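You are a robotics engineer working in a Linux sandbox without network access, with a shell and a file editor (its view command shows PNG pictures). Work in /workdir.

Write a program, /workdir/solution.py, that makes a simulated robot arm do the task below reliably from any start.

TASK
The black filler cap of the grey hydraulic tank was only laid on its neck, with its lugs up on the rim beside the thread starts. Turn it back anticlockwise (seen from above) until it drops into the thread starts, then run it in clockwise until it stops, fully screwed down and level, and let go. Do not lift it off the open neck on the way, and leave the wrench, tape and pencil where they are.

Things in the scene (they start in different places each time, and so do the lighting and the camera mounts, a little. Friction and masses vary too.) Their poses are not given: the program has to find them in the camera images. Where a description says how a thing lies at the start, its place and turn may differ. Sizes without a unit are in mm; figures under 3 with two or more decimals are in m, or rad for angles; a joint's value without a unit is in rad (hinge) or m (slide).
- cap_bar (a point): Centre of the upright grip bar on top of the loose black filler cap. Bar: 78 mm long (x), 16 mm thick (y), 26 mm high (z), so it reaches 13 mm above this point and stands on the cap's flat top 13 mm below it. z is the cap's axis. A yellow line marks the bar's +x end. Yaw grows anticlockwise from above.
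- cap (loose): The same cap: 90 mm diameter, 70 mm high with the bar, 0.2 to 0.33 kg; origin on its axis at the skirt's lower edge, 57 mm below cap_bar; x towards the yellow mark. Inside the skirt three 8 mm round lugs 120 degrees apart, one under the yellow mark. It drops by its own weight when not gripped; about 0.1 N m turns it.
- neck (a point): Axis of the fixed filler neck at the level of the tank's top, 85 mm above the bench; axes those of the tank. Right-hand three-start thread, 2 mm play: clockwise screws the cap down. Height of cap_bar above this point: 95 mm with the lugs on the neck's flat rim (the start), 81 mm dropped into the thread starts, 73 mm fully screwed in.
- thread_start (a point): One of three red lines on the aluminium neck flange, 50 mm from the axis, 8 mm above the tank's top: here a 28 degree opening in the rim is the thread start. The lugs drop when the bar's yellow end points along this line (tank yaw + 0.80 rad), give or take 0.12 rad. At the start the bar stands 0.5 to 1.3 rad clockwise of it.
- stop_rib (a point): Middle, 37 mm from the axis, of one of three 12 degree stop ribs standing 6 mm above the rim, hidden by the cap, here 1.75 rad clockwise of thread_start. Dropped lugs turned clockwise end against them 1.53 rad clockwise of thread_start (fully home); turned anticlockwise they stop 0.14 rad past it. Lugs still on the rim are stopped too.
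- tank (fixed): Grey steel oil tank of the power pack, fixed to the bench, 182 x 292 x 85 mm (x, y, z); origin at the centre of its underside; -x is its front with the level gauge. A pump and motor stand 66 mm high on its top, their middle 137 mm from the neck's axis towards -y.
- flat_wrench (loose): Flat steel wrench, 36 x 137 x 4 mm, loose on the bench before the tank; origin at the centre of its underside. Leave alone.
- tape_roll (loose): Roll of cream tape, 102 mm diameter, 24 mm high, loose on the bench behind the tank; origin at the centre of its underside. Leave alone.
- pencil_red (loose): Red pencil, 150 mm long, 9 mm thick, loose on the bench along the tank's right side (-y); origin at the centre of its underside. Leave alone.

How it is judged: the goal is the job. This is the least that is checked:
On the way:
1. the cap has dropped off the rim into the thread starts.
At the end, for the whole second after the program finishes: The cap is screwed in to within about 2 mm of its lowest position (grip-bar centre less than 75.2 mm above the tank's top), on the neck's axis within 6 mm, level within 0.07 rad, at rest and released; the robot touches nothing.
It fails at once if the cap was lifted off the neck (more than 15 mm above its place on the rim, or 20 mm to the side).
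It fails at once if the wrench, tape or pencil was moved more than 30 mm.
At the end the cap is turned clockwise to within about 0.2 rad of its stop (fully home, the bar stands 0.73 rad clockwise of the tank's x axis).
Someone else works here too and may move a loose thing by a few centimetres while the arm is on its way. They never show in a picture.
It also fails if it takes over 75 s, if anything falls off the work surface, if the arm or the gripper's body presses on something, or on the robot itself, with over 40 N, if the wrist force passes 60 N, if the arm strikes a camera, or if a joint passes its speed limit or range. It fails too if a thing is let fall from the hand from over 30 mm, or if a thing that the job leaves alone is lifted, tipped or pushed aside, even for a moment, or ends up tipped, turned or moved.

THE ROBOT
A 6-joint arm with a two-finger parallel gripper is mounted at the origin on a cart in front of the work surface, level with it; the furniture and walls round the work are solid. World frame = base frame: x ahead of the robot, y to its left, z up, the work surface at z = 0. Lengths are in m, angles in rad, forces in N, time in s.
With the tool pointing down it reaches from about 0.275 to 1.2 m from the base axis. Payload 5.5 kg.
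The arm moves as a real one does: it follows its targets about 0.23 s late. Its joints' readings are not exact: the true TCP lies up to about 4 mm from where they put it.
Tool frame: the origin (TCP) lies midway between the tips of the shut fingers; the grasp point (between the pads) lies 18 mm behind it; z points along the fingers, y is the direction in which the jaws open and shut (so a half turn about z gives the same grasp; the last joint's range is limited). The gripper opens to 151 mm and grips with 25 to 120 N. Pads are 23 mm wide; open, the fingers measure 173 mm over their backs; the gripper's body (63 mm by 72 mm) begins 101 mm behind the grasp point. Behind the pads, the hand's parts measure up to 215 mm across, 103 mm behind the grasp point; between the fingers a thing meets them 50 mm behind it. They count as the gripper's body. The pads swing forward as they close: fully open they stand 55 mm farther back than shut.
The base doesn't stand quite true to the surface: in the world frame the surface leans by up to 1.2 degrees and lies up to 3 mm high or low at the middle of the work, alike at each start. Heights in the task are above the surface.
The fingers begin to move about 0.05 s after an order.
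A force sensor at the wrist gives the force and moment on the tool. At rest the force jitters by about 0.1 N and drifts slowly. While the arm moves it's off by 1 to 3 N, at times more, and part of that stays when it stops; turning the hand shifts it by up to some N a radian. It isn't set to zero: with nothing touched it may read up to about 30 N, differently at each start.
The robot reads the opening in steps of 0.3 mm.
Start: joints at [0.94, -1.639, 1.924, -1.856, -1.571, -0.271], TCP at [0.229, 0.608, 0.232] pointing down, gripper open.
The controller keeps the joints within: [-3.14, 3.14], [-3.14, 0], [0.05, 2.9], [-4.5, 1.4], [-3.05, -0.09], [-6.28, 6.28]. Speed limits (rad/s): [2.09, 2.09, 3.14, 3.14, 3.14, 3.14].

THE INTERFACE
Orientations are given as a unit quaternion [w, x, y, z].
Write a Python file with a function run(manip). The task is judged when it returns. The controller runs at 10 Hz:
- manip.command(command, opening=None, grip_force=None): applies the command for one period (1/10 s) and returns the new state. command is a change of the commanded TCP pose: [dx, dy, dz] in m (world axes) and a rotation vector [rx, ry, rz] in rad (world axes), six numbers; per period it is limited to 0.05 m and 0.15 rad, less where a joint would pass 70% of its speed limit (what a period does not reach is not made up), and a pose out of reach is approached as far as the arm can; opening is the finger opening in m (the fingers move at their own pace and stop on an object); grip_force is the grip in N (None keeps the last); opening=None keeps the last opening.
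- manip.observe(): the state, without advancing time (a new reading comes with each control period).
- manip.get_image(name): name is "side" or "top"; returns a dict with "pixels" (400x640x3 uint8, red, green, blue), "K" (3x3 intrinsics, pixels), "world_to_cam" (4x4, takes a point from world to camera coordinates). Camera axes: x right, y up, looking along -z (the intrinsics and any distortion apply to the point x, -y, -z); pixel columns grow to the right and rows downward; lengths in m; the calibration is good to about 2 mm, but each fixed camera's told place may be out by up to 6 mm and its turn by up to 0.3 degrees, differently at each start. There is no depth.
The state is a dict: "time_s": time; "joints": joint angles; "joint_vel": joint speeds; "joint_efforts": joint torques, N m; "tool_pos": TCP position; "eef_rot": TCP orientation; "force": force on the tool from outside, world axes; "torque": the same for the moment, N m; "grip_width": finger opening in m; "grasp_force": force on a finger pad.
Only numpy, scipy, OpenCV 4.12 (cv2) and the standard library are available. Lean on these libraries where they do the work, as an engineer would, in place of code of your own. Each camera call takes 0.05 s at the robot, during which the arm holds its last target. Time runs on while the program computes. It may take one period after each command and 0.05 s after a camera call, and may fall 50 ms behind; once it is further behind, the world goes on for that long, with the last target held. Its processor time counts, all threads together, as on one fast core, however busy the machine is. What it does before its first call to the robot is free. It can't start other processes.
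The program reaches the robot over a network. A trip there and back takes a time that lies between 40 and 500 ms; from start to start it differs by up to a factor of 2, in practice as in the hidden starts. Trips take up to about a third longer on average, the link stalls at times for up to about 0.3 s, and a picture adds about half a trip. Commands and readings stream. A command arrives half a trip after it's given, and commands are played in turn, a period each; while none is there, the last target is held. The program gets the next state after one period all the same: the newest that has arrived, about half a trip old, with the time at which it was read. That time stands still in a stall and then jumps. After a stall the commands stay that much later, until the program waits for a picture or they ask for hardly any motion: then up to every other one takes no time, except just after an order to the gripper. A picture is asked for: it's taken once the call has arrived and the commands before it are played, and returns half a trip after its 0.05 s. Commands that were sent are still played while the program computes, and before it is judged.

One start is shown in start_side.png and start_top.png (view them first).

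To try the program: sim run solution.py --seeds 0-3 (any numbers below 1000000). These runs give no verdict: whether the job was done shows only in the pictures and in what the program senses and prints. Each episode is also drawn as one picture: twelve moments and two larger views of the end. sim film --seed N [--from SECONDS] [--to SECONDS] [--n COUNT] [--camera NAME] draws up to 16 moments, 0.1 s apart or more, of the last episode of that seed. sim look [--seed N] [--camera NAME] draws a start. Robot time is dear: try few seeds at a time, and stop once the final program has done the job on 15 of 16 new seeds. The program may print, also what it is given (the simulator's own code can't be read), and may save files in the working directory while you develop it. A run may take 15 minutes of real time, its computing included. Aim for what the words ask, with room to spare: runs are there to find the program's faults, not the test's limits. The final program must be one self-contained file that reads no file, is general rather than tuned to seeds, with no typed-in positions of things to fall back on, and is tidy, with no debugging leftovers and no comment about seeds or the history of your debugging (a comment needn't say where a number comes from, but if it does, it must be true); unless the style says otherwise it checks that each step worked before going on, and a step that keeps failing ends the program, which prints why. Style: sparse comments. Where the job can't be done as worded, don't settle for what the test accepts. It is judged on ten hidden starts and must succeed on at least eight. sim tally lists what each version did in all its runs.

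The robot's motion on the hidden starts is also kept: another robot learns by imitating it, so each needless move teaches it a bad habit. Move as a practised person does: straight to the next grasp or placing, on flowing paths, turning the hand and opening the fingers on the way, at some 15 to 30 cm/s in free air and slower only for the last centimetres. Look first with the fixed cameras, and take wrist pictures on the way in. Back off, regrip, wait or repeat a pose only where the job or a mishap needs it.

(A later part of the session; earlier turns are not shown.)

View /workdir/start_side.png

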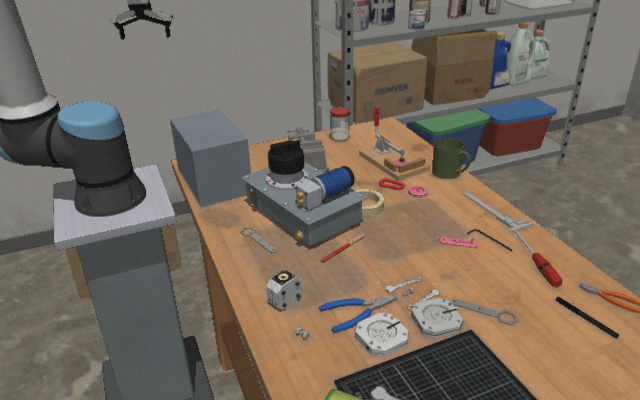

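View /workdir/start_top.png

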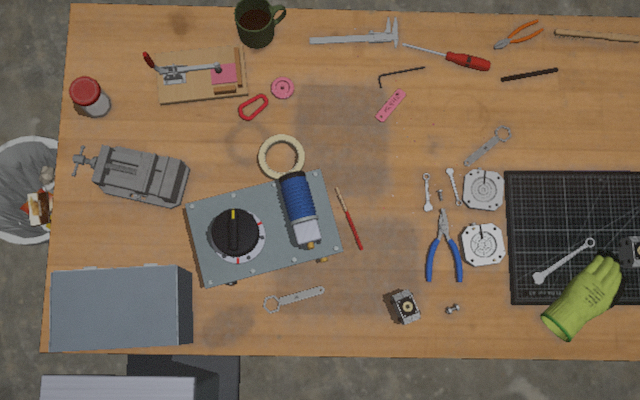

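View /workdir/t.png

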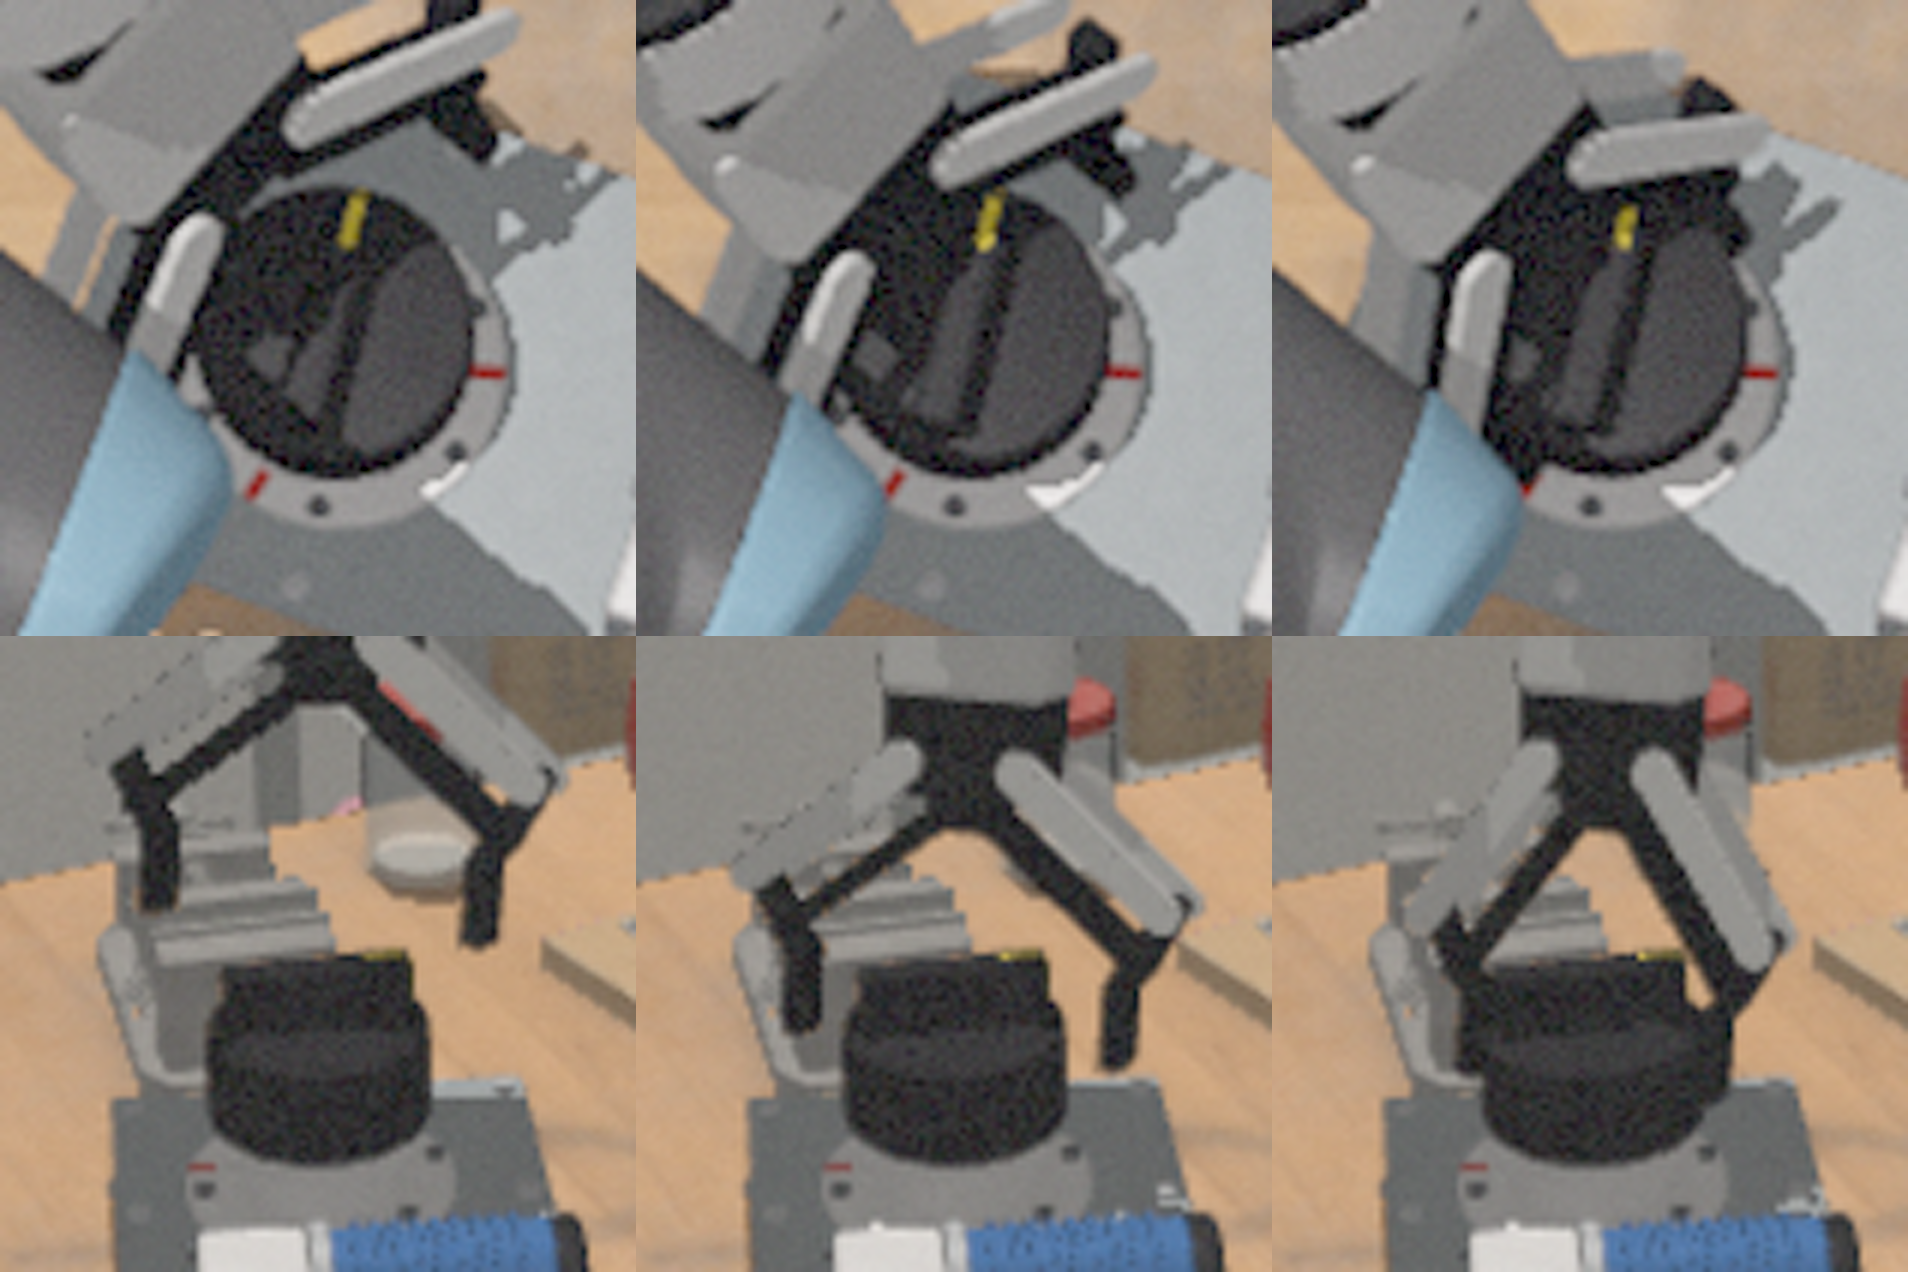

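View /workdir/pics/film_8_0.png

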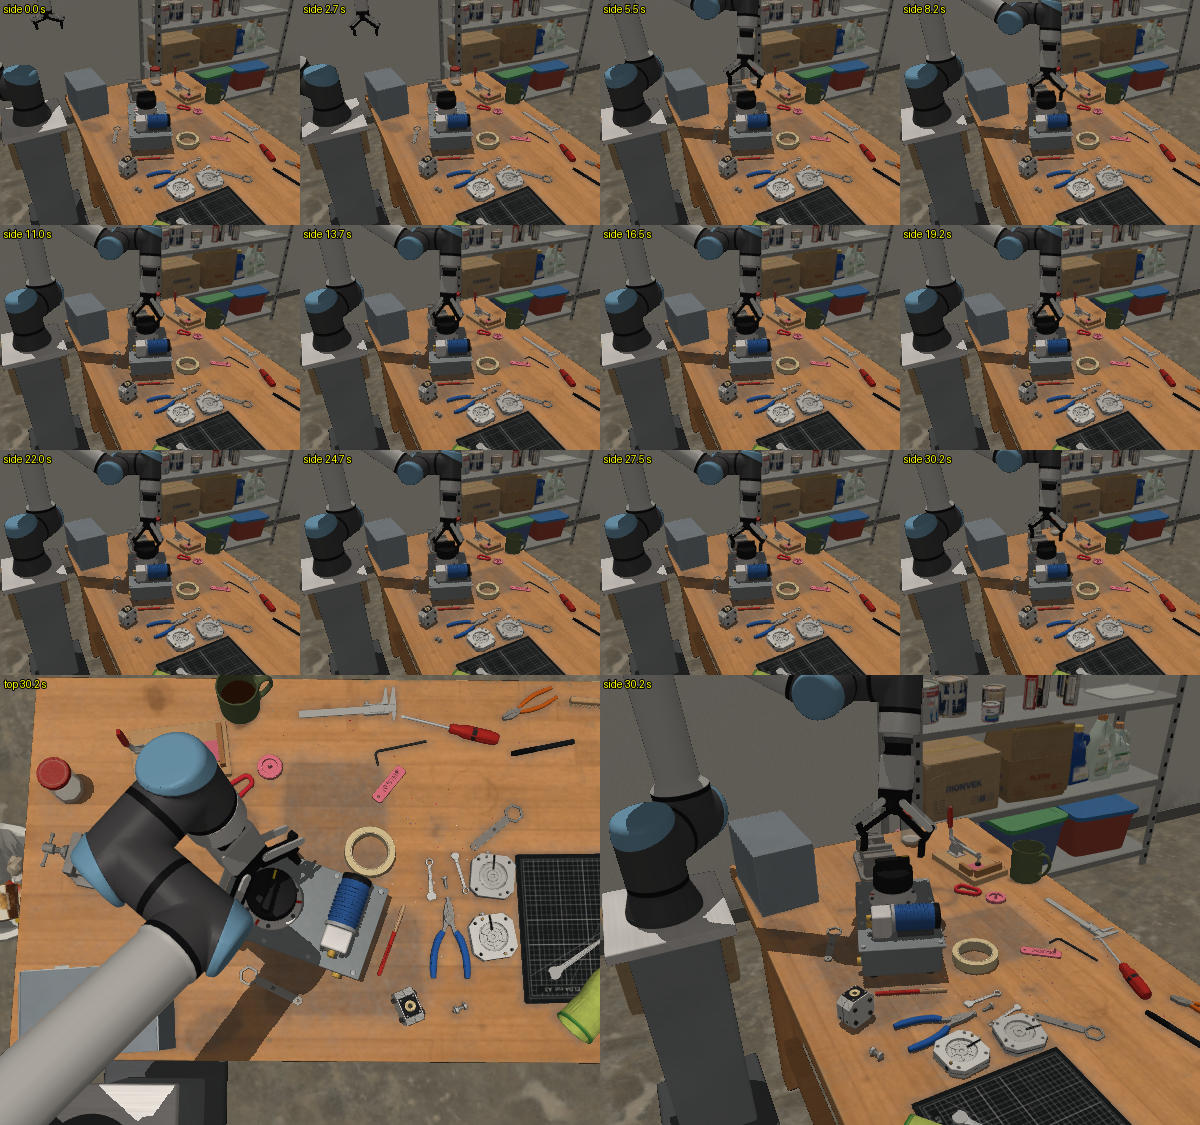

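```bash
cd /workdir; cat > solution.py <<'E'
"""Screw down the filler cap: turn it back until it drops, then clockwise to its stop.

The hand grips the cap's round skirt and leans to the left. Held upright, it would
turn the base so far that the shoulder met the parts cabinet beside the robot.
"""
from itertools import product

import cv2
import numpy as np
from scipy.ndimage import map_coordinates
from scipy.optimize import least_squares
from scipy.spatial.transform import Rotation

TANK_TOP = 0.085
BAR_ON_RIM, BAR_DROPPED, BAR_HOME = 0.095, 0.081, 0.073
BAR_HALF_HEIGHT, CAP_RADIUS, SKIRT_DEPTH = 0.013, 0.045, 0.057
MARK_RADIUS, MARK_HEIGHT = 0.050, 0.008
HOME_TURN, BACK_STOP = 1.53, 0.14
THIRD = 2 * np.pi / 3

PERIOD = 0.1
PAD_WIDTH, FINGER_THICKNESS, FINGER_LINK, PAD_SETBACK = 0.023, 0.011, 0.080, 0.018
WRIST_TO_TCP, WRIST_OFFSET = 0.400, 0.174
BASE_LIMIT, LEAST_LEAN = -0.76, 0.30
OPEN, GRIP_FORCE = 0.124, 25.0
GRIP_BELOW_BAR, HOVER = 0.025, 0.065

STIFFNESS = 20e3
PRELOAD, FORCE_SLACK, FORCE_LIMIT, STOP_TORQUE = 6.0, 3.0, 40.0, 0.55
UP = np.array([0.0, 0.0, 1.0])


class Failure(Exception):
    pass


def wrap(angle, period=2 * np.pi):
    return (angle + period / 2) % period - period / 2


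def ring(radius, angles):
    return radius * np.stack([np.cos(angles), np.sin(angles), np.zeros_like(angles)], -1)


def ease(u):
    u = np.clip(u, 0.0, 1.0)
    return u * u * (3 - 2 * u)


def finger_setback(opening):
    return FINGER_LINK - np.sqrt(FINGER_LINK ** 2 - (opening / 2) ** 2)


GRASP_TO_TCP = PAD_SETBACK + finger_setback(2 * CAP_RADIUS)


def sample(channel, pixels):
    return map_coordinates(channel, [pixels[..., 1], pixels[..., 0]], order=1, mode="nearest")


class View:
    def __init__(self, image):
        self.rgb = image["pixels"].astype(np.float32)
        self.grey = self.rgb.mean(2)
        pose = np.asarray(image["world_to_cam"])
        self.matrix = np.asarray(image["K"]) @ np.diag([1, -1, -1]) @ pose[:3]
        self.eye = np.linalg.inv(pose)[:3, 3]

    def project(self, points):
        h = points @ self.matrix[:, :3].T + self.matrix[:, 3]
        return h[..., :2] / h[..., 2:]

    def on_plane(self, pixel, z):
        ray = np.linalg.solve(self.matrix[:, :3], [*pixel, 1.0])
        return self.eye + ray * (z - self.eye[2]) / ray[2]

    def across(self, point):
        """Two unit vectors square to the line of sight."""
        return np.linalg.svd((point - self.eye)[None])[2][1:]

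    def outline(self, vertices):
        """Points and outward normals along the silhouette of a convex body."""
        hull = cv2.convexHull(self.project(vertices).astype(np.float32))[:, 0].astype(float)
        edges = np.roll(hull, -1, 0) - hull
        lengths = np.linalg.norm(edges, axis=1)
        ends = np.cumsum(lengths)
        along = np.arange(0, ends[-1], 0.75)
        i = np.searchsorted(ends, along, side="right")
        tangents = edges[i] / lengths[i, None]
        return hull[i] + tangents * (along - ends[i] + lengths[i])[:, None], tangents[:, ::-1] * [1, -1]

    def locate(self, points, normals, near, reach):
        """World shift that lays an outline on a black body, and the share of it that then finds an edge."""
        span = np.arange(-reach, reach + 1.0)
        shifts = np.array(list(product(span, span)))
        moved = points + shifts[:, None]
        inside, outside = (np.log(sample(self.grey, moved + d * normals) + 20) for d in (-1.5, 1.5))
        shift = shifts[np.argmax((np.minimum(outside - inside, 0.6) - 0.5 * inside).mean(1))]
        steps = np.arange(-2.5, 2.6, 0.25)
        for _ in range(2):
            profiles = sample(self.grey, (points + shift)[:, None] + steps[:, None] * normals[:, None])
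            weights = np.maximum(np.gradient(profiles, axis=1), 1e-3) ** 2
            offsets = weights @ steps / weights.sum(1)
            clear = profiles[:, -4:].mean(1) > profiles[:, :4].mean(1) + 15
            fit = least_squares(lambda d: (normals @ d - offsets) * clear, np.zeros(2), loss="soft_l1", f_scale=0.3)
            shift = shift + fit.x
        across = self.across(near)
        per_metre = (self.project(near + 1e-3 * across) - self.project(near)).T / 1e-3
        return np.linalg.solve(per_metre, shift) @ across, np.mean(clear & (np.abs(fit.fun) < 1.0))


def fit_cap(view, bar, reach, lower_half=False):
    circle = bar + ring(CAP_RADIUS, np.linspace(0, 2 * np.pi, 90, endpoint=False))
    points, normals = view.outline(np.vstack([circle - BAR_HALF_HEIGHT * UP, circle - SKIRT_DEPTH * UP]))
    keep = normals[:, 1] > (-0.2 if lower_half else -2)
    shift, agreement = view.locate(points[keep], normals[keep], bar, reach)
    if agreement < 0.5:
        raise Failure("the cap's outline is not where it should be")
    return bar + shift


def fingertip_error(view, state, sides, length):
    """Where the camera sees the last `length` of the fingers less where the joints put them, or None."""
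    rotation = Rotation.from_quat(np.roll(state["eef_rot"], -1))
    gap, end = state["grip_width"] / 2, -finger_setback(state["grip_width"])
    tips = state["tool_pos"] + rotation.apply([0, 0, end])
    forward = view.project(tips + rotation.apply([0, 0, length])) - view.project(tips)
    outlines = []
    for side in sides:
        box = product((-PAD_WIDTH / 2, PAD_WIDTH / 2), (side * gap, side * (gap + FINGER_THICKNESS)), (end, end - 0.06))
        points, normals = view.outline(state["tool_pos"] + rotation.apply(list(box)))
        keep = points @ forward > (points @ forward).max() - forward @ forward
        outlines.append(np.hstack([points, normals])[keep])
    shift, agreement = view.locate(*np.hsplit(np.vstack(outlines), 2), tips, 8)
    return shift if agreement > 0.6 else None


def peak_angle(angles, profile, least):
    profile = profile - np.median(profile)
    if profile.max() < least:
        return None
    offsets = wrap(angles - angles[np.argmax(profile)])
    weights = np.maximum(profile - 0.3 * profile.max(), 0) * (np.abs(offsets) < 0.2)
    return angles[np.argmax(profile)] + np.average(offsets, weights=weights)


def yellowness(view):
    red, green, blue = np.moveaxis(view.rgb, 2, 0)
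    return np.minimum(red, green) - blue - np.abs(red - green)


def find_cap(top):
    """Centre of the grip bar: a black disc with yellow on it."""
    z = TANK_TOP + BAR_ON_RIM
    brightness = top.rgb.max(2)
    dark = (brightness < 0.45 * np.median(brightness)).astype(np.float32)
    middle = top.on_plane(np.array(dark.shape[::-1]) / 2, z)
    radius = np.linalg.norm(top.project(middle + [0, CAP_RADIUS, 0]) - top.project(middle))
    span = np.arange(-int(1.4 * radius), int(1.4 * radius) + 1)
    distance = np.hypot(*np.meshgrid(span, span)) / radius
    disc, halo = distance < 0.95, (distance > 1.15) & (distance < 1.4)
    score = cv2.filter2D(dark, -1, disc / disc.sum() - halo / halo.sum())
    score *= cv2.dilate((yellowness(top) > 60).astype(np.uint8), disc.astype(np.uint8))
    _, best, _, pixel = cv2.minMaxLoc(score)
    if best < 0.4:
        raise Failure("no black cap with a yellow line in the top view")
    depth = (BAR_HALF_HEIGHT + SKIRT_DEPTH) / 2
    bar = fit_cap(top, top.on_plane(pixel, z - depth) + depth * UP, 3)
    return top.on_plane(top.project(bar), z)


def find_back_turn(top, bar):
    """Anticlockwise turn from the yellow line to the next red line."""
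    angles = np.arange(-np.pi, np.pi, 0.01)
    spokes = bar + BAR_HALF_HEIGHT * UP + np.stack([ring(r, angles) for r in np.linspace(0.022, 0.036, 8)])
    bar_yaw = peak_angle(angles, sample(yellowness(top), top.project(spokes)).mean(0), 30)
    if bar_yaw is None:
        raise Failure("the yellow line cannot be made out")
    redness = top.rgb[..., 0] - top.rgb[..., 1:].max(2)
    flange = np.array([*bar[:2], TANK_TOP + MARK_HEIGHT])
    turns, found = np.arange(0.2, 1.6, 0.01), []
    for k in range(3):
        spokes = flange + np.stack([ring(MARK_RADIUS + dr, bar_yaw + turns + k * THIRD) for dr in (-0.002, 0, 0.002)])
        turn = peak_angle(turns, sample(redness, top.project(spokes)).mean(0), 35)
        if turn is not None:
            found.append(turn)
    if not found or np.ptp(found) > 0.2:
        raise Failure("the red lines on the flange cannot be made out")
    return np.mean(found)


def triangulate(sightings):
    """Bar centre from (view, point, spread across the line of sight) and the cap's known height."""
    rows = [view.across(point) / spread for view, point, spread in sightings] + [UP[None] / 0.003]
    points = [point for _, point, _ in sightings] + [(TANK_TOP + BAR_ON_RIM) * UP]
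    return np.linalg.lstsq(np.vstack(rows), np.hstack([r @ p for r, p in zip(rows, points)]), rcond=None)[0]


class Hand:
    """Poses are [x, y, z, yaw, lean] of the point between the pads when they hold the cap."""

    def __init__(self, manip):
        self.manip = manip
        self.state = manip.observe()
        self.target = self.pose
        self.force_zero = self.torque_zero = None

    @property
    def rotation(self):
        return Rotation.from_quat(np.roll(self.state["eef_rot"], -1))

    @property
    def pose(self):
        point = self.state["tool_pos"] - self.rotation.apply(GRASP_TO_TCP * UP)
        return np.array([*point, *self.rotation.as_euler("ZYX")[:2]])

    @property
    def force(self):
        return self.state["force"] - self.force_zero

    @property
    def twist(self):
        """Moment on the hand about the upright through the pads."""
        lever = self.rotation.apply((WRIST_TO_TCP - GRASP_TO_TCP) * UP)
        axis = -self.rotation.apply(UP)
        return (self.state["torque"] - self.torque_zero - np.cross(lever, self.force)) @ axis / axis[2]

    def tare(self):
        self.force_zero, self.torque_zero = self.state["force"], self.state["torque"]

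    def step(self, target, opening=None):
        old, new = (Rotation.from_euler("ZYX", [*pose[3:], np.pi]) for pose in (self.target, target))
        move = target[:3] - self.target[:3] + new.apply(GRASP_TO_TCP * UP) - old.apply(GRASP_TO_TCP * UP)
        self.state = self.manip.command([*move, *(new * old.inv()).as_rotvec()], opening, GRIP_FORCE)
        self.target = np.array(target)

    def glide(self, goal, seconds, opening=None, arch=0.0):
        start, count = self.target, int(np.ceil(seconds / PERIOD))
        for u in ease(np.arange(1, count + 1) / count):
            target = start + (goal - start) * u
            target[2] += arch * 4 * u * (1 - u)
            self.step(target, opening)

    def look(self, name):
        view = View(self.manip.get_image(name))
        self.state = self.manip.observe()
        return view


def plan_grasp(bar, back_turn):
    """Grasp whose lean sweeps evenly about the direction that spares the base joint."""
    left = BASE_LIMIT + np.pi / 2
    shortfall = WRIST_OFFSET - bar @ ring(1.0, left)
    lever = (WRIST_TO_TCP - GRASP_TO_TCP) * np.cos(HOME_TURN / 2 + 0.05)
    if shortfall > lever * np.sin(0.65):
        raise Failure("the cap cannot be reached without the shoulder meeting the cabinet")
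    lean = max(np.arcsin(max(shortfall, 0.0) / lever), LEAST_LEAN)
    return np.array([*(bar - GRIP_BELOW_BAR * UP), left + HOME_TURN / 2 - back_turn, lean])
E
cat > v7.py <<'E'
import pickle,glob,sys
import solution as S
from solution import *
np.set_printoptions(precision=2,suppress=True)
rec=[]
ol=View.locate
def loc(self,p,n,near,reach):
    r=ol(self,p,n,near,reach); rec.append((self,p+self.project(near+r[0])-self.project(near),r[1])); return r
View.locate=loc
for f in sorted(glob.glob('data/p_*.pkl')):
    t=View(pickle.load(open(f,'rb'))['top']); b=find_cap(t); print(b*1e3,find_back_turn(t,b),rec[-1][2])
d=pickle.load(open(sorted(glob.glob('data/e1_*.pkl'))[-1],'rb'));R=[]
t,s=View(d['im'][0][0]),View(d['im'][0][1]); bt=find_cap(t); bs=fit_cap(s,bt,8,True); print(bt*1e3,bs*1e3)
for ti,si,st in d['im'][1:3]:
    rec.clear(); T,Sd=View(ti),View(si)
    et=fingertip_error(T,st,(1,),0.025); es=fingertip_error(Sd,st,(1,-1),0.025); print(et,es,[r[2] for r in rec])
    if et is not None and es is not None: print(et*1e3,es*1e3,triangulate([(t,bt-et,.001),(s,bs-es,.001)])*1e3, t.on_plane(t.project(bt-et),.18)*1e3,(bs-es)*1e3)
    row=[]
    for w,p,_ in rec:
        u=p.mean(0).astype(int)-40; im=cv2.resize(w.rgb[u[1]:u[1]+80,u[0]:u[0]+80,::-1],None,fx=8,fy=8,interpolation=cv2.INTER_CUBIC).clip(0,255).astype(np.uint8)
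        for q in p: cv2.circle(im,tuple(((q-u+.5)*8).astype(int).tolist()),1,(0,255,0),-1)
        row.append(im)
    R.append(np.hstack(row))
cv2.imwrite('t.png',np.vstack(R))
E
python3 v7.py
```

View /workdir/t.png

```text
[ 494.04 -330.58  180.  ] 1.1346639080690517 0.975
[ 603.66 -269.09  180.  ] 1.24661992328567 1.0
[ 500.1  -342.87  180.  ] 0.7054870327857351 0.9655172413793104
[ 493.16 -268.46  180.  ] 0.9866523946882588 0.9853658536585366
[ 546.02 -297.04  180.  ] 1.1312126046102309 0.9853658536585366
[ 463.54 -314.48  180.  ] 1.2592168892782183 0.965
[ 500.1  -342.87  180.  ] [ 494.05 -341.58  177.81]
[ 0.01 -0.    0.  ] [-0. -0. -0.] [np.float64(0.8695652173913043), np.float64(0.9859154929577465)]
[ 5.29 -0.15  0.92] [-1.38 -0.41 -1.85] [ 494.67 -342.8   180.5 ] [ 494.66 -342.77  180.  ] [ 495.44 -341.16  179.66]
[0. 0. 0.] [-0.  0. -0.] [np.float64(1.0), np.float64(0.9855072463768116)]
[4.94 0.61 0.86] [-1.95  0.01 -1.37] [ 495.08 -343.55  180.24] [ 495.01 -343.52  180.  ] [ 496.   -341.59  179.18]
```

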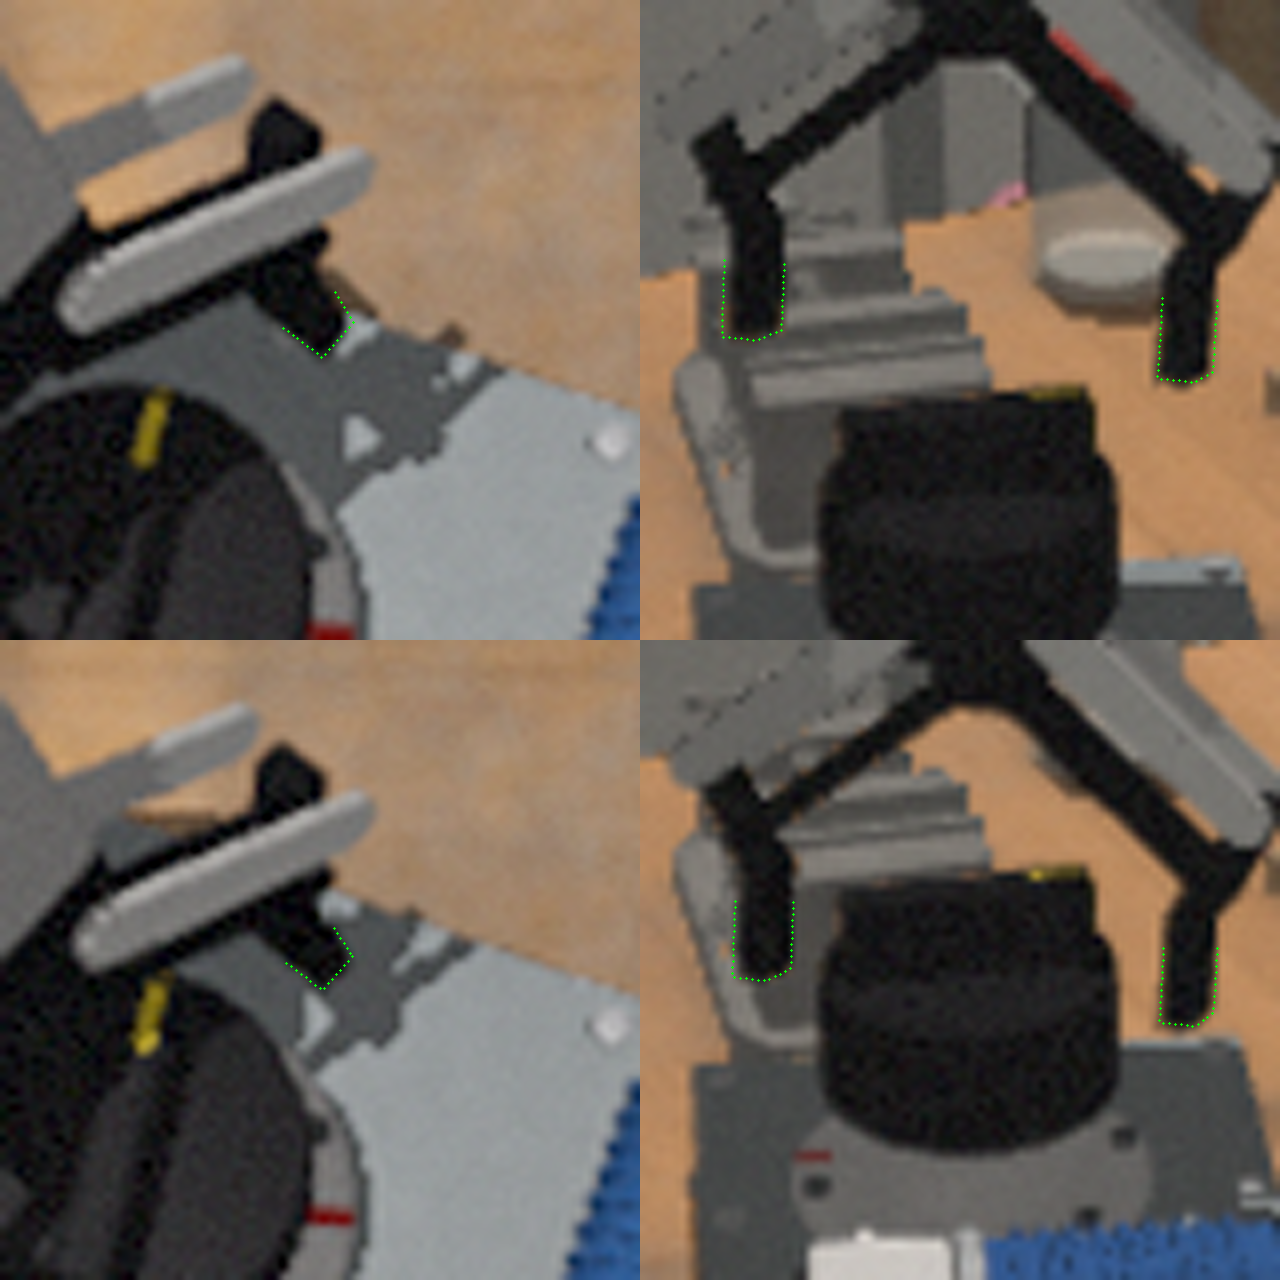

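```bash
cd /workdir; cat >> solution.py <<'E'


def sight_cap(hand, sightings):
    """Bar centre with each camera's error cancelled by where it sees the fingertips."""
    corrected = []
    for (name, sides), (view, point, spread) in zip((("top", (1,)), ("side", (1, -1))), sightings):
        error = fingertip_error(hand.look(name), hand.state, sides, 0.025)
        if error is None:
            print(f"fingertips not clear in the {name} view")
        corrected.append((view, point, spread) if error is None else (view, point - error, 0.001))
    return triangulate(corrected)


def grip(hand):
    for opening in np.maximum(OPEN - 0.005 * np.arange(1, 31), 2 * CAP_RADIUS - 0.010):
        if hand.state["grip_width"] > 2 * CAP_RADIUS + 0.014 or hand.force_zero is None:
            hand.tare()
        hand.comply(hand.target[3], opening=opening)
        if hand.holding:
            return True
    return False


def take_cap(hand, grasp, sightings):
    for _ in range(2):
        hover = grasp + [0, 0, HOVER, 0, 0]
        distance = np.linalg.norm(hover[:3] - hand.target[:3])
        hand.glide(hover, 0.8 + distance / 0.27, OPEN, arch=0.05 * distance)
        hand.glide(hover, 2 * PERIOD)
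        grasp[:3] = sight_cap(hand, sightings) - GRIP_BELOW_BAR * UP
        hand.glide(grasp, 0.9)
        if grip(hand):
            return
        hand.glide(hand.target, 0.5, OPEN)
    raise Failure("the fingers do not close on the cap")


def turn(hand, goal, height, press, creep=0.0):
    """Turn to the yaw `goal`, and `creep` further slowly, along height(yaw). True if a stop is felt first."""
    sign, speed = np.sign(goal - hand.target[3]), 0.0
    while (left := sign * (goal - hand.target[3])) + creep > 1e-6:
        speed = min(speed + TURN_ACCELERATION * PERIOD, TURN_SPEED,
                    np.sqrt(CREEP_SPEED ** 2 + TURN_ACCELERATION * max(left, 0.0)))
        hand.comply(hand.target[3] + sign * min(speed * PERIOD, left + creep), height, press)
        if not hand.holding:
            raise Failure("the cap slipped out of the fingers")
        if -sign * hand.twist > STOP_TORQUE:
            return True
    return False


def sink(hand, rim):
    """Let the cap down into the thread starts, never far ahead of where it has been felt to be free."""
    drop = BAR_ON_RIM - BAR_DROPPED
    for _ in range(40):
        depth = rim - hand.pose[2]
        if depth > 0.7 * drop:
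            return True
        if hand.force[2] > 2.5 * PRELOAD:
            return False
        allowed = min(0.0012 + 3 * max(depth, 0.0), drop - 0.0005)
        hand.comply(hand.target[3], feed=np.clip(hand.target[2] - (rim - allowed), 0.0, 0.0015))
    return False


def drop_into_thread(hand, back_turn):
    """Returns the hand's yaw at the thread starts and its height with the cap on the rim."""
    rim, entry = hand.pose[2], hand.target[3] + back_turn
    for _ in range(4):
        if turn(hand, entry, lambda yaw: rim, PRELOAD):
            entry = hand.pose[3] - BACK_STOP
            turn(hand, entry, lambda yaw: rim, PRELOAD)
        if sink(hand, rim):
            return entry, rim
        print("the cap has not dropped yet")
        entry += 0.12
    raise Failure("the cap does not drop into the thread starts")


def screw_home(hand, entry, rim):
    def helix(yaw):
        return np.interp(entry - yaw, [0, HOME_TURN], [BAR_DROPPED, BAR_HOME]) + rim - BAR_ON_RIM

    home = entry - HOME_TURN
    for _ in range(3):
        if not turn(hand, home + 0.05, helix, PRELOAD / 2, creep=0.4):
            raise Failure("the cap turns on without meeting its stop")
        if hand.pose[3] < home + 0.15 and hand.pose[2] < helix(home) + 0.002:
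            return
        print("the cap binds short of its stop")
        turn(hand, hand.pose[3] + 0.15, helix, 0.0)
    raise Failure("the cap jams in the thread")


def let_go(hand):
    hand.glide(hand.target, 0.4, OPEN)
    hand.glide(hand.target + [0, 0, HOVER + 0.02, 0, 0], 0.9)


def check_seated(hand, seen_on_rim):
    side = hand.look("side")
    expected = seen_on_rim - (BAR_ON_RIM - BAR_HOME) * UP
    miss = np.linalg.norm(fit_cap(side, expected, 5, lower_half=True) - expected)
    if miss > 0.004:
        raise Failure(f"the cap is seen {miss * 1000:.1f} mm from its seat")
    print(f"cap screwed home, seen within {miss * 1000:.1f} mm of its seat")


def run(manip):
    hand = Hand(manip)
    try:
        top, side = hand.look("top"), hand.look("side")
        from_top = find_cap(top)
        from_side = fit_cap(side, from_top, 9, lower_half=True)
        back_turn = find_back_turn(top, from_top)
        sightings = [(top, from_top, 0.004), (side, from_side, 0.004)]
        take_cap(hand, plan_grasp(triangulate(sightings), back_turn), sightings)
        try:
            screw_home(hand, *drop_into_thread(hand, back_turn))
        finally:
            let_go(hand)
        check_seated(hand, from_side)
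    except Failure as failure:
        print(f"stopped: {failure}")
E
python3 - <<'E'
s=open('solution.py').read()
s=s.replace('''    def look(self, name):''','''    def comply(self, yaw, height=None, press=0.0, feed=0.0, opening=None):
        """One period in contact. Readings are old, so corrections aim at where a reading puts the
        contact and do not add up."""
        pose, force, target = self.pose, self.force, self.target.copy()
        if np.linalg.norm(force) > FORCE_LIMIT:
            raise Failure(f"{np.linalg.norm(force):.0f} N on the hand")
        push = np.linalg.norm(force[:2])
        if push > FORCE_SLACK:
            away = force[:2] / push
            target[:2] += 0.4 * away * max((pose - target)[:2] @ away + push / STIFFNESS, 0.0)
        if height is not None:
            wanted = pose[2] - height(pose[3]) + (force[2] - 2 * press) / STIFFNESS
            offset = target[2] - height(target[3])
            target[2] = height(yaw) + offset + 0.4 * (wanted - offset)
        target[2] -= feed
        target[3] = yaw
        self.step(target, opening)

    def look(self, name):''')
s=s.replace('''    def tare(self):''','''    @property
    def holding(self):
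        return self.state["grasp_force"] > 0.4 * GRIP_FORCE and abs(self.state["grip_width"] - 2 * CAP_RADIUS) < 0.004

    def tare(self):''')
s=s.replace("STIFFNESS = 20e3\n","TURN_SPEED, CREEP_SPEED, TURN_ACCELERATION = 0.7, 0.10, 1.2\nSTIFFNESS = 20e3\n")
open('solution.py','w').write(s)
E
cat > tail.py <<'E'

import pickle,time,sys
_run=run
def run(m):
    np.set_printoptions(precision=1,suppress=True,linewidth=200,floatmode='fixed')
    D={'im':[],'log':[]}; st=Hand.step; lk=Hand.look; fe=fingertip_error; tr=triangulate
    def step(h,t,o=None):
        st(h,t,o); f=sys._getframe(1); ph=f.f_back.f_code.co_name
        z=h.force_zero is not None
        D['log'].append((ph,h.state,h.target,h.pose,h.force if z else np.zeros(3),h.twist if z else 0))
    def look(h,n):
        im=m.get_image(n); h.state=m.observe(); D['im'].append((n,im,h.state)); return View(im)
    def fe2(*a):
        r=fe(*a); print('tip err',None if r is None else r*1e3); return r
    def tr2(s):
        r=tr(s); print('bar',r*1e3,[(v.across(p)@(p-r)*1e3) for v,p,_ in s]); return r
    Hand.step=step; Hand.look=look; globals().update(fingertip_error=fe2,triangulate=tr2)
    try: _run(m)
    finally:
        fn='data/r_%d.pkl'%time.time_ns(); pickle.dump(D,open(fn,'wb'))
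        L=[l for l in D['log'] if l[0] in('turn','sink')]
        if L:
            y=np.array([l[3][3] for l in L]);F=np.array([l[4] for l in L])
            print(fn,'lean %.2f q1min %.3f back %.3f home %.3f dz %.1f Fxy %.1f Fz %.1f..%.1f twist_end %.2f shift'%(L[0][2][4],min(l[1]['joints'][0] for l in D['log']),y.max()-y[0],y.max()-y[-1],(L[0][3][2]-L[-1][3][2])*1e3,np.hypot(*F[:,:2].T).max(),F[:,2].min(),F[:,2].max(),L[-1][5]),(L[-1][3][:2]-L[0][3][:2])*1e3)
E
cat > show.py <<'E'
import pickle,sys,glob,numpy as np
np.set_printoptions(precision=1,suppress=True,linewidth=200,floatmode='fixed')
D=pickle.load(open(sys.argv[1] if len(sys.argv)>1 else sorted(glob.glob('data/r_*'))[-1],'rb'))
L=[l for l in D['log'] if l[0]!='take_cap']; o=L[0][2]
for ph,s,t,p,f,tw in L: print('%5s %.2f'%(ph[:5],s['time_s']),(t-o)[:3]*1e3,(p-o)[:3]*1e3,'%.3f %.3f'%(t[3]-o[3],p[3]-o[3]),f,'%.2f w%.1f %.0f'%(tw,s['grip_width']*1e3,s['grasp_force']))
E
cat solution.py tail.py > dbg.py; sim run dbg.py --seeds 1; python3 show.py
```

```text
seed 1: ran (18.32 s, 0.07 s of it while the program computed)
  peaks (forces smoothed over 0.04 s; joint_speed as a share of its limit): {'wrist_N': 14.45, 'joint_speed': 0.34}
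  printed:
    bar [ 497.8 -271.4  178.2] [array([ 3.6, -4.0]), array([-5.9, -1.3])]
    tip err [-3.3  8.5  0.5]
    tip err [ 4.3 -3.5 -3.6]
    bar [ 495.8 -277.1  181.9] [array([-0.2,  0.2]), array([0.3, 0.1])]
    cap screwed home, seen within 0.4 mm of its seat
    data/r_1799222964077837471.pkl lean 0.30 q1min -0.696 back 0.987 home 1.542 dz 21.9 Fxy 8.2 Fz -3.3..9.9 twist_end 0.72 shift [-0.5  1.4]
seed 1 drawn, picture: /workdir/pics/film_9_1.png
1 run
 grip 7.09 [0.0 0.0 0.0] [ 0.9  2.1 23.8] 0.000 0.000 [-0.1  0.3 -0.0] 0.02 w124.0 0
 grip 7.19 [0.0 0.0 0.0] [ 0.6  1.4 15.3] 0.000 0.000 [-0.4  0.2 -0.4] -0.02 w124.0 0
 grip 7.29 [0.0 0.0 0.0] [0.3 0.8 8.5] 0.000 0.000 [ 0.6 -1.4 -0.0] 0.02 w124.0 0
 grip 7.39 [0.0 0.0 0.0] [0.1 0.4 4.1] 0.000 0.000 [-0.3  0.4  0.2] -0.00 w119.0 0
 grip 7.47 [0.0 0.0 0.0] [0.0 0.2 2.1] 0.000 0.000 [0.2 0.6 0.7] -0.00 w114.2 0
 grip 7.58 [0.0 0.0 0.0] [-0.0  0.1  0.9] 0.000 0.000 [-0.2 -0.1 -0.3] -0.00 w109.2 0
 grip 7.70 [0.0 0.0 0.0] [-0.0  0.0  0.3] 0.000 0.000 [ 0.3 -0.1  0.0] -0.01 w104.1 0
 grip 7.80 [0.0 0.0 0.0] [-0.0  0.0  0.1] 0.000 0.000 [-0.2  0.2  0.4] 0.01 w99.1 0
 grip 7.90 [0.0 0.0 0.0] [-0.0  0.0  0.1] 0.000 0.000 [-0.0  0.2  0.1] 0.02 w94.1 0
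 grip 7.99 [0.0 0.0 0.0] [ 0.3 -0.3  0.4] 0.000 -0.000 [ 0.8 -0.7  4.4] 0.08 w90.1 29
 turn 8.08 [0.0 0.0 0.0] [ 0.3 -0.3  0.4] 0.012 -0.000 [ 0.8 -0.7  4.8] 0.10 w90.1 29
 turn 8.20 [0.0 0.0 0.0] [ 0.3 -0.3  0.4] 0.036 -0.000 [ 0.8 -0.5  4.7] 0.09 w90.1 29
 turn 8.30 [0.0 0.0 0.1] [ 0.3 -0.3  0.4] 0.072 -0.000 [ 0.7 -0.6  4.9] 0.09 w90.1 29
 turn 8.39 [0.0 0.0 0.1] [ 0.3 -0.3  0.4] 0.120 0.001 [ 1.3 -0.2  4.9] 0.07 w90.1 29
 turn 8.45 [0.0 0.0 0.1] [ 0.3 -0.2  0.4] 0.180 0.004 [1.6 0.8 4.8] 0.03 w90.1 29
 turn 8.59 [0.0 0.0 0.1] [ 0.3 -0.2  0.4] 0.250 0.024 [1.1 1.1 4.7] 0.04 w90.1 29
 turn 8.70 [0.0 0.0 0.1] [ 0.3 -0.2  0.4] 0.320 0.053 [1.2 1.0 4.3] 0.05 w90.1 29
 turn 8.79 [0.0 0.0 0.1] [ 0.3 -0.2  0.4] 0.390 0.088 [1.7 1.1 4.4] 0.05 w90.1 29
 turn 8.90 [0.0 0.0 0.0] [ 0.4 -0.2  0.4] 0.460 0.142 [0.9 0.7 3.7] 0.07 w90.1 29
 turn 8.98 [0.0 0.0 0.0] [ 0.4 -0.2  0.4] 0.530 0.191 [1.1 1.1 4.8] 0.09 w90.1 29
 turn 9.06 [0.0 0.0 0.0] [ 0.3 -0.2  0.3] 0.600 0.239 [2.0 1.0 3.7] 0.09 w90.1 29
 turn 9.18 [ 0.0  0.0 -0.0] [ 0.3 -0.2  0.3] 0.669 0.317 [1.5 1.3 3.3] 0.11 w90.1 29
 turn 9.27 [ 0.0  0.0 -0.1] [ 0.3 -0.2  0.3] 0.731 0.380 [1.3 1.6 3.2] 0.13 w90.1 29
 turn 9.36 [ 0.0  0.0 -0.1] [ 0.3 -0.2  0.2] 0.788 0.444 [1.0 0.7 3.2] 0.14 w90.1 29
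 turn 9.50 [ 0.0  0.0 -0.2] [ 0.3 -0.2  0.2] 0.838 0.542 [1.1 1.1 2.5] 0.15 w90.1 29
 turn 9.60 [ 0.0  0.0 -0.2] [ 0.3 -0.2  0.2] 0.881 0.611 [1.0 1.5 3.4] 0.17 w90.1 29
 turn 9.69 [ 0.0  0.0 -0.2] [ 0.2 -0.2  0.2] 0.918 0.670 [2.0 1.0 3.2] 0.18 w90.1 29
 turn 9.78 [ 0.0  0.0 -0.2] [ 0.3 -0.2  0.2] 0.948 0.726 [1.0 0.2 2.8] 0.20 w90.1 29
 turn 9.89 [ 0.0  0.0 -0.2] [-0.0  0.0 -0.2] 0.972 0.786 [ 1.1  0.7 -1.9] 0.25 w90.1 31
 turn 9.99 [ 0.0  0.0 -0.5] [-0.2  0.2 -0.5] 0.987 0.835 [ 0.7  1.2 -3.3] 0.26 w90.1 31
 sink 10.10 [ 0.0  0.0 -2.0] [-0.2  0.2 -0.6] 0.987 0.881 [ 1.7  1.2 -3.0] 0.26 w90.1 31
 sink 10.18 [ 0.0  0.0 -3.5] [-0.2  0.2 -0.6] 0.987 0.909 [ 1.9  1.4 -2.5] 0.26 w90.1 31
 sink 10.28 [ 0.0  0.0 -3.8] [-0.1  0.2 -0.5] 0.987 0.939 [ 2.5  0.5 -2.8] 0.25 w90.1 31
 sink 10.39 [ 0.0  0.0 -3.8] [-0.0  0.2 -0.7] 0.987 0.965 [ 2.5  1.2 -2.6] 0.26 w90.1 31
 sink 10.49 [ 0.0  0.0 -4.3] [-0.0  0.2 -1.5] 0.987 0.976 [ 2.7  1.3 -2.6] 0.26 w90.1 31
 sink 10.60 [ 0.0  0.0 -5.8] [-0.0  0.2 -2.6] 0.987 0.982 [ 3.0  1.4 -2.7] 0.27 w90.1 31
 sink 10.69 [ 0.1  0.0 -7.3] [-0.0  0.2 -3.3] 0.987 0.985 [ 2.6  1.3 -2.7] 0.28 w90.1 31
 sink 10.80 [ 0.1  0.0 -8.8] [-0.0  0.2 -3.8] 0.987 0.986 [ 2.2  1.6 -2.7] 0.28 w90.1 31
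 sink 10.89 [  0.1   0.0 -10.3] [-0.1  0.2 -4.2] 0.987 0.986 [ 2.1  1.6 -2.7] 0.29 w90.1 31
 sink 10.97 [  0.1   0.0 -11.8] [-0.1  0.2 -5.0] 0.987 0.987 [ 2.1  1.4 -2.2] 0.29 w90.1 31
 sink 11.04 [  0.1   0.0 -13.1] [-0.1  0.2 -5.8] 0.987 0.987 [ 1.5  1.1 -2.4] 0.29 w90.1 31
 sink 11.14 [  0.1   0.0 -13.1] [-0.1  0.2 -7.1] 0.987 0.987 [ 1.8  1.5 -2.9] 0.28 w90.1 31
 sink 11.29 [  0.1   0.0 -13.1] [-0.1  0.2 -9.3] 0.987 0.987 [ 1.7  1.5 -2.6] 0.28 w90.1 31
 sink 11.39 [  0.1   0.0 -13.1] [ -0.1   0.2 -10.7] 0.987 0.987 [ 2.0  1.3 -3.1] 0.29 w90.1 31
 turn 11.50 [  0.1   0.0 -12.4] [ -0.1   0.2 -12.1] 0.975 0.987 [ 1.8  1.3 -2.9] 0.28 w90.1 31
 turn 11.60 [  0.1   0.0 -12.6] [ -0.1   0.2 -12.8] 0.951 0.987 [ 1.6  1.6 -2.7] 0.28 w90.1 31
 turn 11.70 [  0.1   0.0 -13.1] [ -0.1   0.2 -13.1] 0.915 0.987 [ 1.6  1.2 -2.8] 0.29 w90.1 31
 turn 11.78 [  0.1   0.0 -13.7] [ -0.1   0.2 -13.1] 0.867 0.986 [ 1.7  1.6 -2.5] 0.29 w90.1 31
 turn 11.88 [  0.1   0.0 -14.2] [ -0.1   0.3 -13.0] 0.807 0.979 [ 1.3  1.6 -2.7] 0.29 w90.1 31
 turn 11.98 [  0.1   0.0 -14.6] [ -0.1   0.3 -13.0] 0.737 0.964 [ 1.7  0.8 -2.9] 0.28 w90.1 31
 turn 12.06 [  0.1   0.0 -15.0] [ -0.1   0.2 -13.1] 0.667 0.946 [ 1.3  1.4 -2.7] 0.28 w90.1 31
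 turn 12.20 [  0.1   0.0 -15.4] [ -0.1   0.2 -13.5] 0.597 0.895 [0.4 1.8 0.2] 0.28 w90.1 31
 turn 12.28 [  0.1   0.0 -15.7] [  0.0   0.0 -13.8] 0.527 0.854 [0.4 1.5 2.6] 0.30 w90.1 31
 turn 12.40 [  0.1   0.0 -16.1] [  0.3  -0.2 -13.9] 0.457 0.785 [0.4 0.6 7.0] 0.33 w90.1 31
 turn 12.49 [  0.1   0.0 -16.2] [  0.5  -0.4 -14.0] 0.387 0.725 [-0.2  0.1  9.3] 0.34 w90.1 31
 turn 12.59 [  0.1   0.0 -16.3] [  0.6  -0.6 -14.2] 0.317 0.658 [1.2 1.1 9.3] 0.36 w90.1 32
 turn 12.67 [  0.1   0.0 -16.5] [  0.6  -0.5 -14.5] 0.247 0.606 [0.8 0.4 9.9] 0.36 w90.1 32
 turn 12.78 [  0.1   0.0 -16.8] [  0.5  -0.5 -15.0] 0.177 0.525 [-0.3  0.2  9.1] 0.35 w90.1 32
 turn 12.90 [  0.1   0.0 -17.1] [  0.5  -0.4 -15.5] 0.107 0.444 [1.7 0.4 6.6] 0.29 w90.1 32
 turn 12.98 [  0.1   0.0 -17.5] [  0.4  -0.3 -15.7] 0.037 0.386 [ 0.7 -0.8  5.2] 0.23 w90.1 31
 turn 13.10 [  0.1   0.0 -17.9] [  0.3  -0.3 -16.1] -0.033 0.304 [0.2 0.8 3.2] 0.18 w90.1 31
 turn 13.14 [  0.1   0.0 -18.3] [  0.3  -0.2 -16.3] -0.103 0.275 [0.4 1.2 3.1] 0.16 w90.1 31
 turn 13.28 [  0.1   0.0 -18.7] [  0.2  -0.1 -16.8] -0.172 0.176 [0.6 0.8 1.5] 0.13 w90.1 31
 turn 13.40 [  0.1   0.0 -19.1] [  0.1   0.0 -17.3] -0.235 0.094 [ 0.1 -0.1 -0.1] 0.07 w90.1 31
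 turn 13.47 [  0.1   0.0 -19.5] [  0.1   0.0 -17.6] -0.292 0.042 [-0.6 -0.3 -0.1] 0.06 w90.1 31
 turn 13.58 [  0.1   0.0 -19.8] [  0.1   0.0 -18.1] -0.342 -0.034 [-0.9 -0.1 -0.7] 0.03 w90.1 31
 turn 13.68 [  0.1   0.0 -20.1] [  0.1   0.1 -18.5] -0.386 -0.097 [-0.1 -0.0 -0.8] 0.01 w90.1 31
 turn 13.80 [  0.1   0.0 -20.4] [  0.0   0.1 -19.0] -0.423 -0.179 [-0.2  0.0 -0.4] -0.03 w90.1 31
 turn 13.87 [  0.1   0.0 -20.6] [  0.0   0.1 -19.2] -0.454 -0.220 [-0.7  1.3 -0.4] -0.02 w90.1 31
 turn 13.99 [  0.1   0.0 -20.8] [ -0.1   0.2 -19.7] -0.478 -0.290 [-0.9  2.3  0.6] -0.03 w90.1 31
 turn 14.10 [  0.1   0.0 -21.0] [ -0.0   0.2 -20.0] -0.495 -0.344 [-1.3  2.8  1.2] -0.05 w90.1 31
 turn 14.20 [  0.0   0.2 -21.1] [ -0.1   0.3 -20.3] -0.505 -0.386 [-1.8  3.4  2.3] -0.04 w90.1 31
 turn 14.29 [ -0.1   0.3 -21.1] [ -0.1   0.4 -20.6] -0.515 -0.419 [-2.2  4.5  2.5] -0.03 w90.1 31
 turn 14.34 [ -0.1   0.4 -21.2] [ -0.1   0.4 -20.7] -0.525 -0.435 [-2.4  4.5  2.7] -0.05 w90.1 31
 turn 14.50 [ -0.2   0.5 -21.3] [ -0.1   0.4 -20.9] -0.535 -0.474 [-2.1  5.3  1.9] -0.06 w90.1 31
 turn 14.60 [ -0.2   0.6 -21.4] [ -0.1   0.5 -21.0] -0.545 -0.490 [-1.3  4.4  2.1] -0.08 w90.1 31
 turn 14.70 [ -0.2   0.6 -21.5] [ -0.1   0.5 -21.1] -0.555 -0.504 [-0.9  3.3  2.1] -0.10 w90.1 31
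 turn 14.78 [ -0.2   0.6 -21.5] [ -0.1   0.5 -21.2] -0.565 -0.512 [-0.9  2.7  1.8] -0.10 w90.1 31
 turn 14.90 [ -0.2   0.6 -21.5] [ -0.1   0.5 -21.2] -0.575 -0.526 [-0.7  2.1  2.0] -0.05 w90.1 31
 turn 14.97 [ -0.2   0.6 -21.5] [ -0.1   0.6 -21.3] -0.585 -0.534 [-0.2  2.9  2.8] 0.04 w90.1 31
 turn 15.10 [ -0.2   0.6 -21.5] [ -0.1   0.8 -21.3] -0.595 -0.546 [-0.9  5.1  4.4] 0.42 w90.1 31
 turn 15.19 [ -0.2   0.8 -21.5] [ -0.2   1.1 -21.5] -0.605 -0.555 [-1.9  8.0  5.3] 0.72 w90.1 31
let_g 15.30 [ -0.2   0.8 -21.5] [ -0.4   1.4 -21.6] -0.605 -0.565 [-3.0 10.9  6.9] 1.26 w90.1 31
let_g 15.37 [ -0.2   0.8 -21.5] [ -0.4   1.5 -21.6] -0.605 -0.572 [-3.2 10.5  7.7] 1.83 w90.1 31
let_g 15.50 [ -0.2   0.8 -21.5] [ -0.7   1.5 -21.7] -0.605 -0.585 [-6.2 10.2  8.4] 2.44 w90.1 31
let_g 15.53 [ -0.2   0.8 -21.5] [ -0.8   1.5 -21.8] -0.605 -0.588 [-1.8  1.3 -1.3] -0.14 w92.8 0
let_g 15.64 [ -0.2   0.8 -18.6] [ -0.2   0.8 -21.5] -0.605 -0.598 [-1.1  0.1  0.2] -0.14 w109.7 0
let_g 15.79 [ -0.2   0.8 -10.7] [ -0.2   0.8 -21.5] -0.605 -0.602 [-0.9  0.2 -0.1] -0.14 w124.0 0
let_g 15.88 [-0.2  0.8  0.6] [ -0.2   0.8 -21.5] -0.605 -0.604 [-1.2  0.2 -0.1] -0.14 w124.0 0
let_g 16.00 [-0.2  0.8 14.0] [ -0.3   0.8 -21.1] -0.605 -0.604 [-1.1 -0.1 -0.3] -0.15 w124.0 0
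let_g 16.09 [-0.2  0.8 28.1] [ -0.3   0.9 -19.4] -0.605 -0.604 [-1.6 -0.3 -1.0] -0.15 w124.0 0
let_g 16.18 [-0.2  0.8 41.5] [ -0.3   0.9 -15.7] -0.605 -0.605 [-1.6  0.9 -0.5] -0.14 w124.0 0
let_g 16.28 [-0.2  0.8 52.8] [-0.3  0.8 -7.4] -0.605 -0.605 [-1.0  0.6 -1.0] -0.14 w124.0 0
let_g 16.39 [-0.2  0.8 60.6] [-0.2  0.8  4.1] -0.605 -0.605 [-0.5  0.7 -0.4] -0.13 w124.0 0
let_g 16.49 [-0.2  0.8 63.5] [-0.1  0.7 16.5] -0.605 -0.605 [-1.5  0.1 -0.4] -0.15 w124.0 0
```

View /workdir/pics/film_9_1.png

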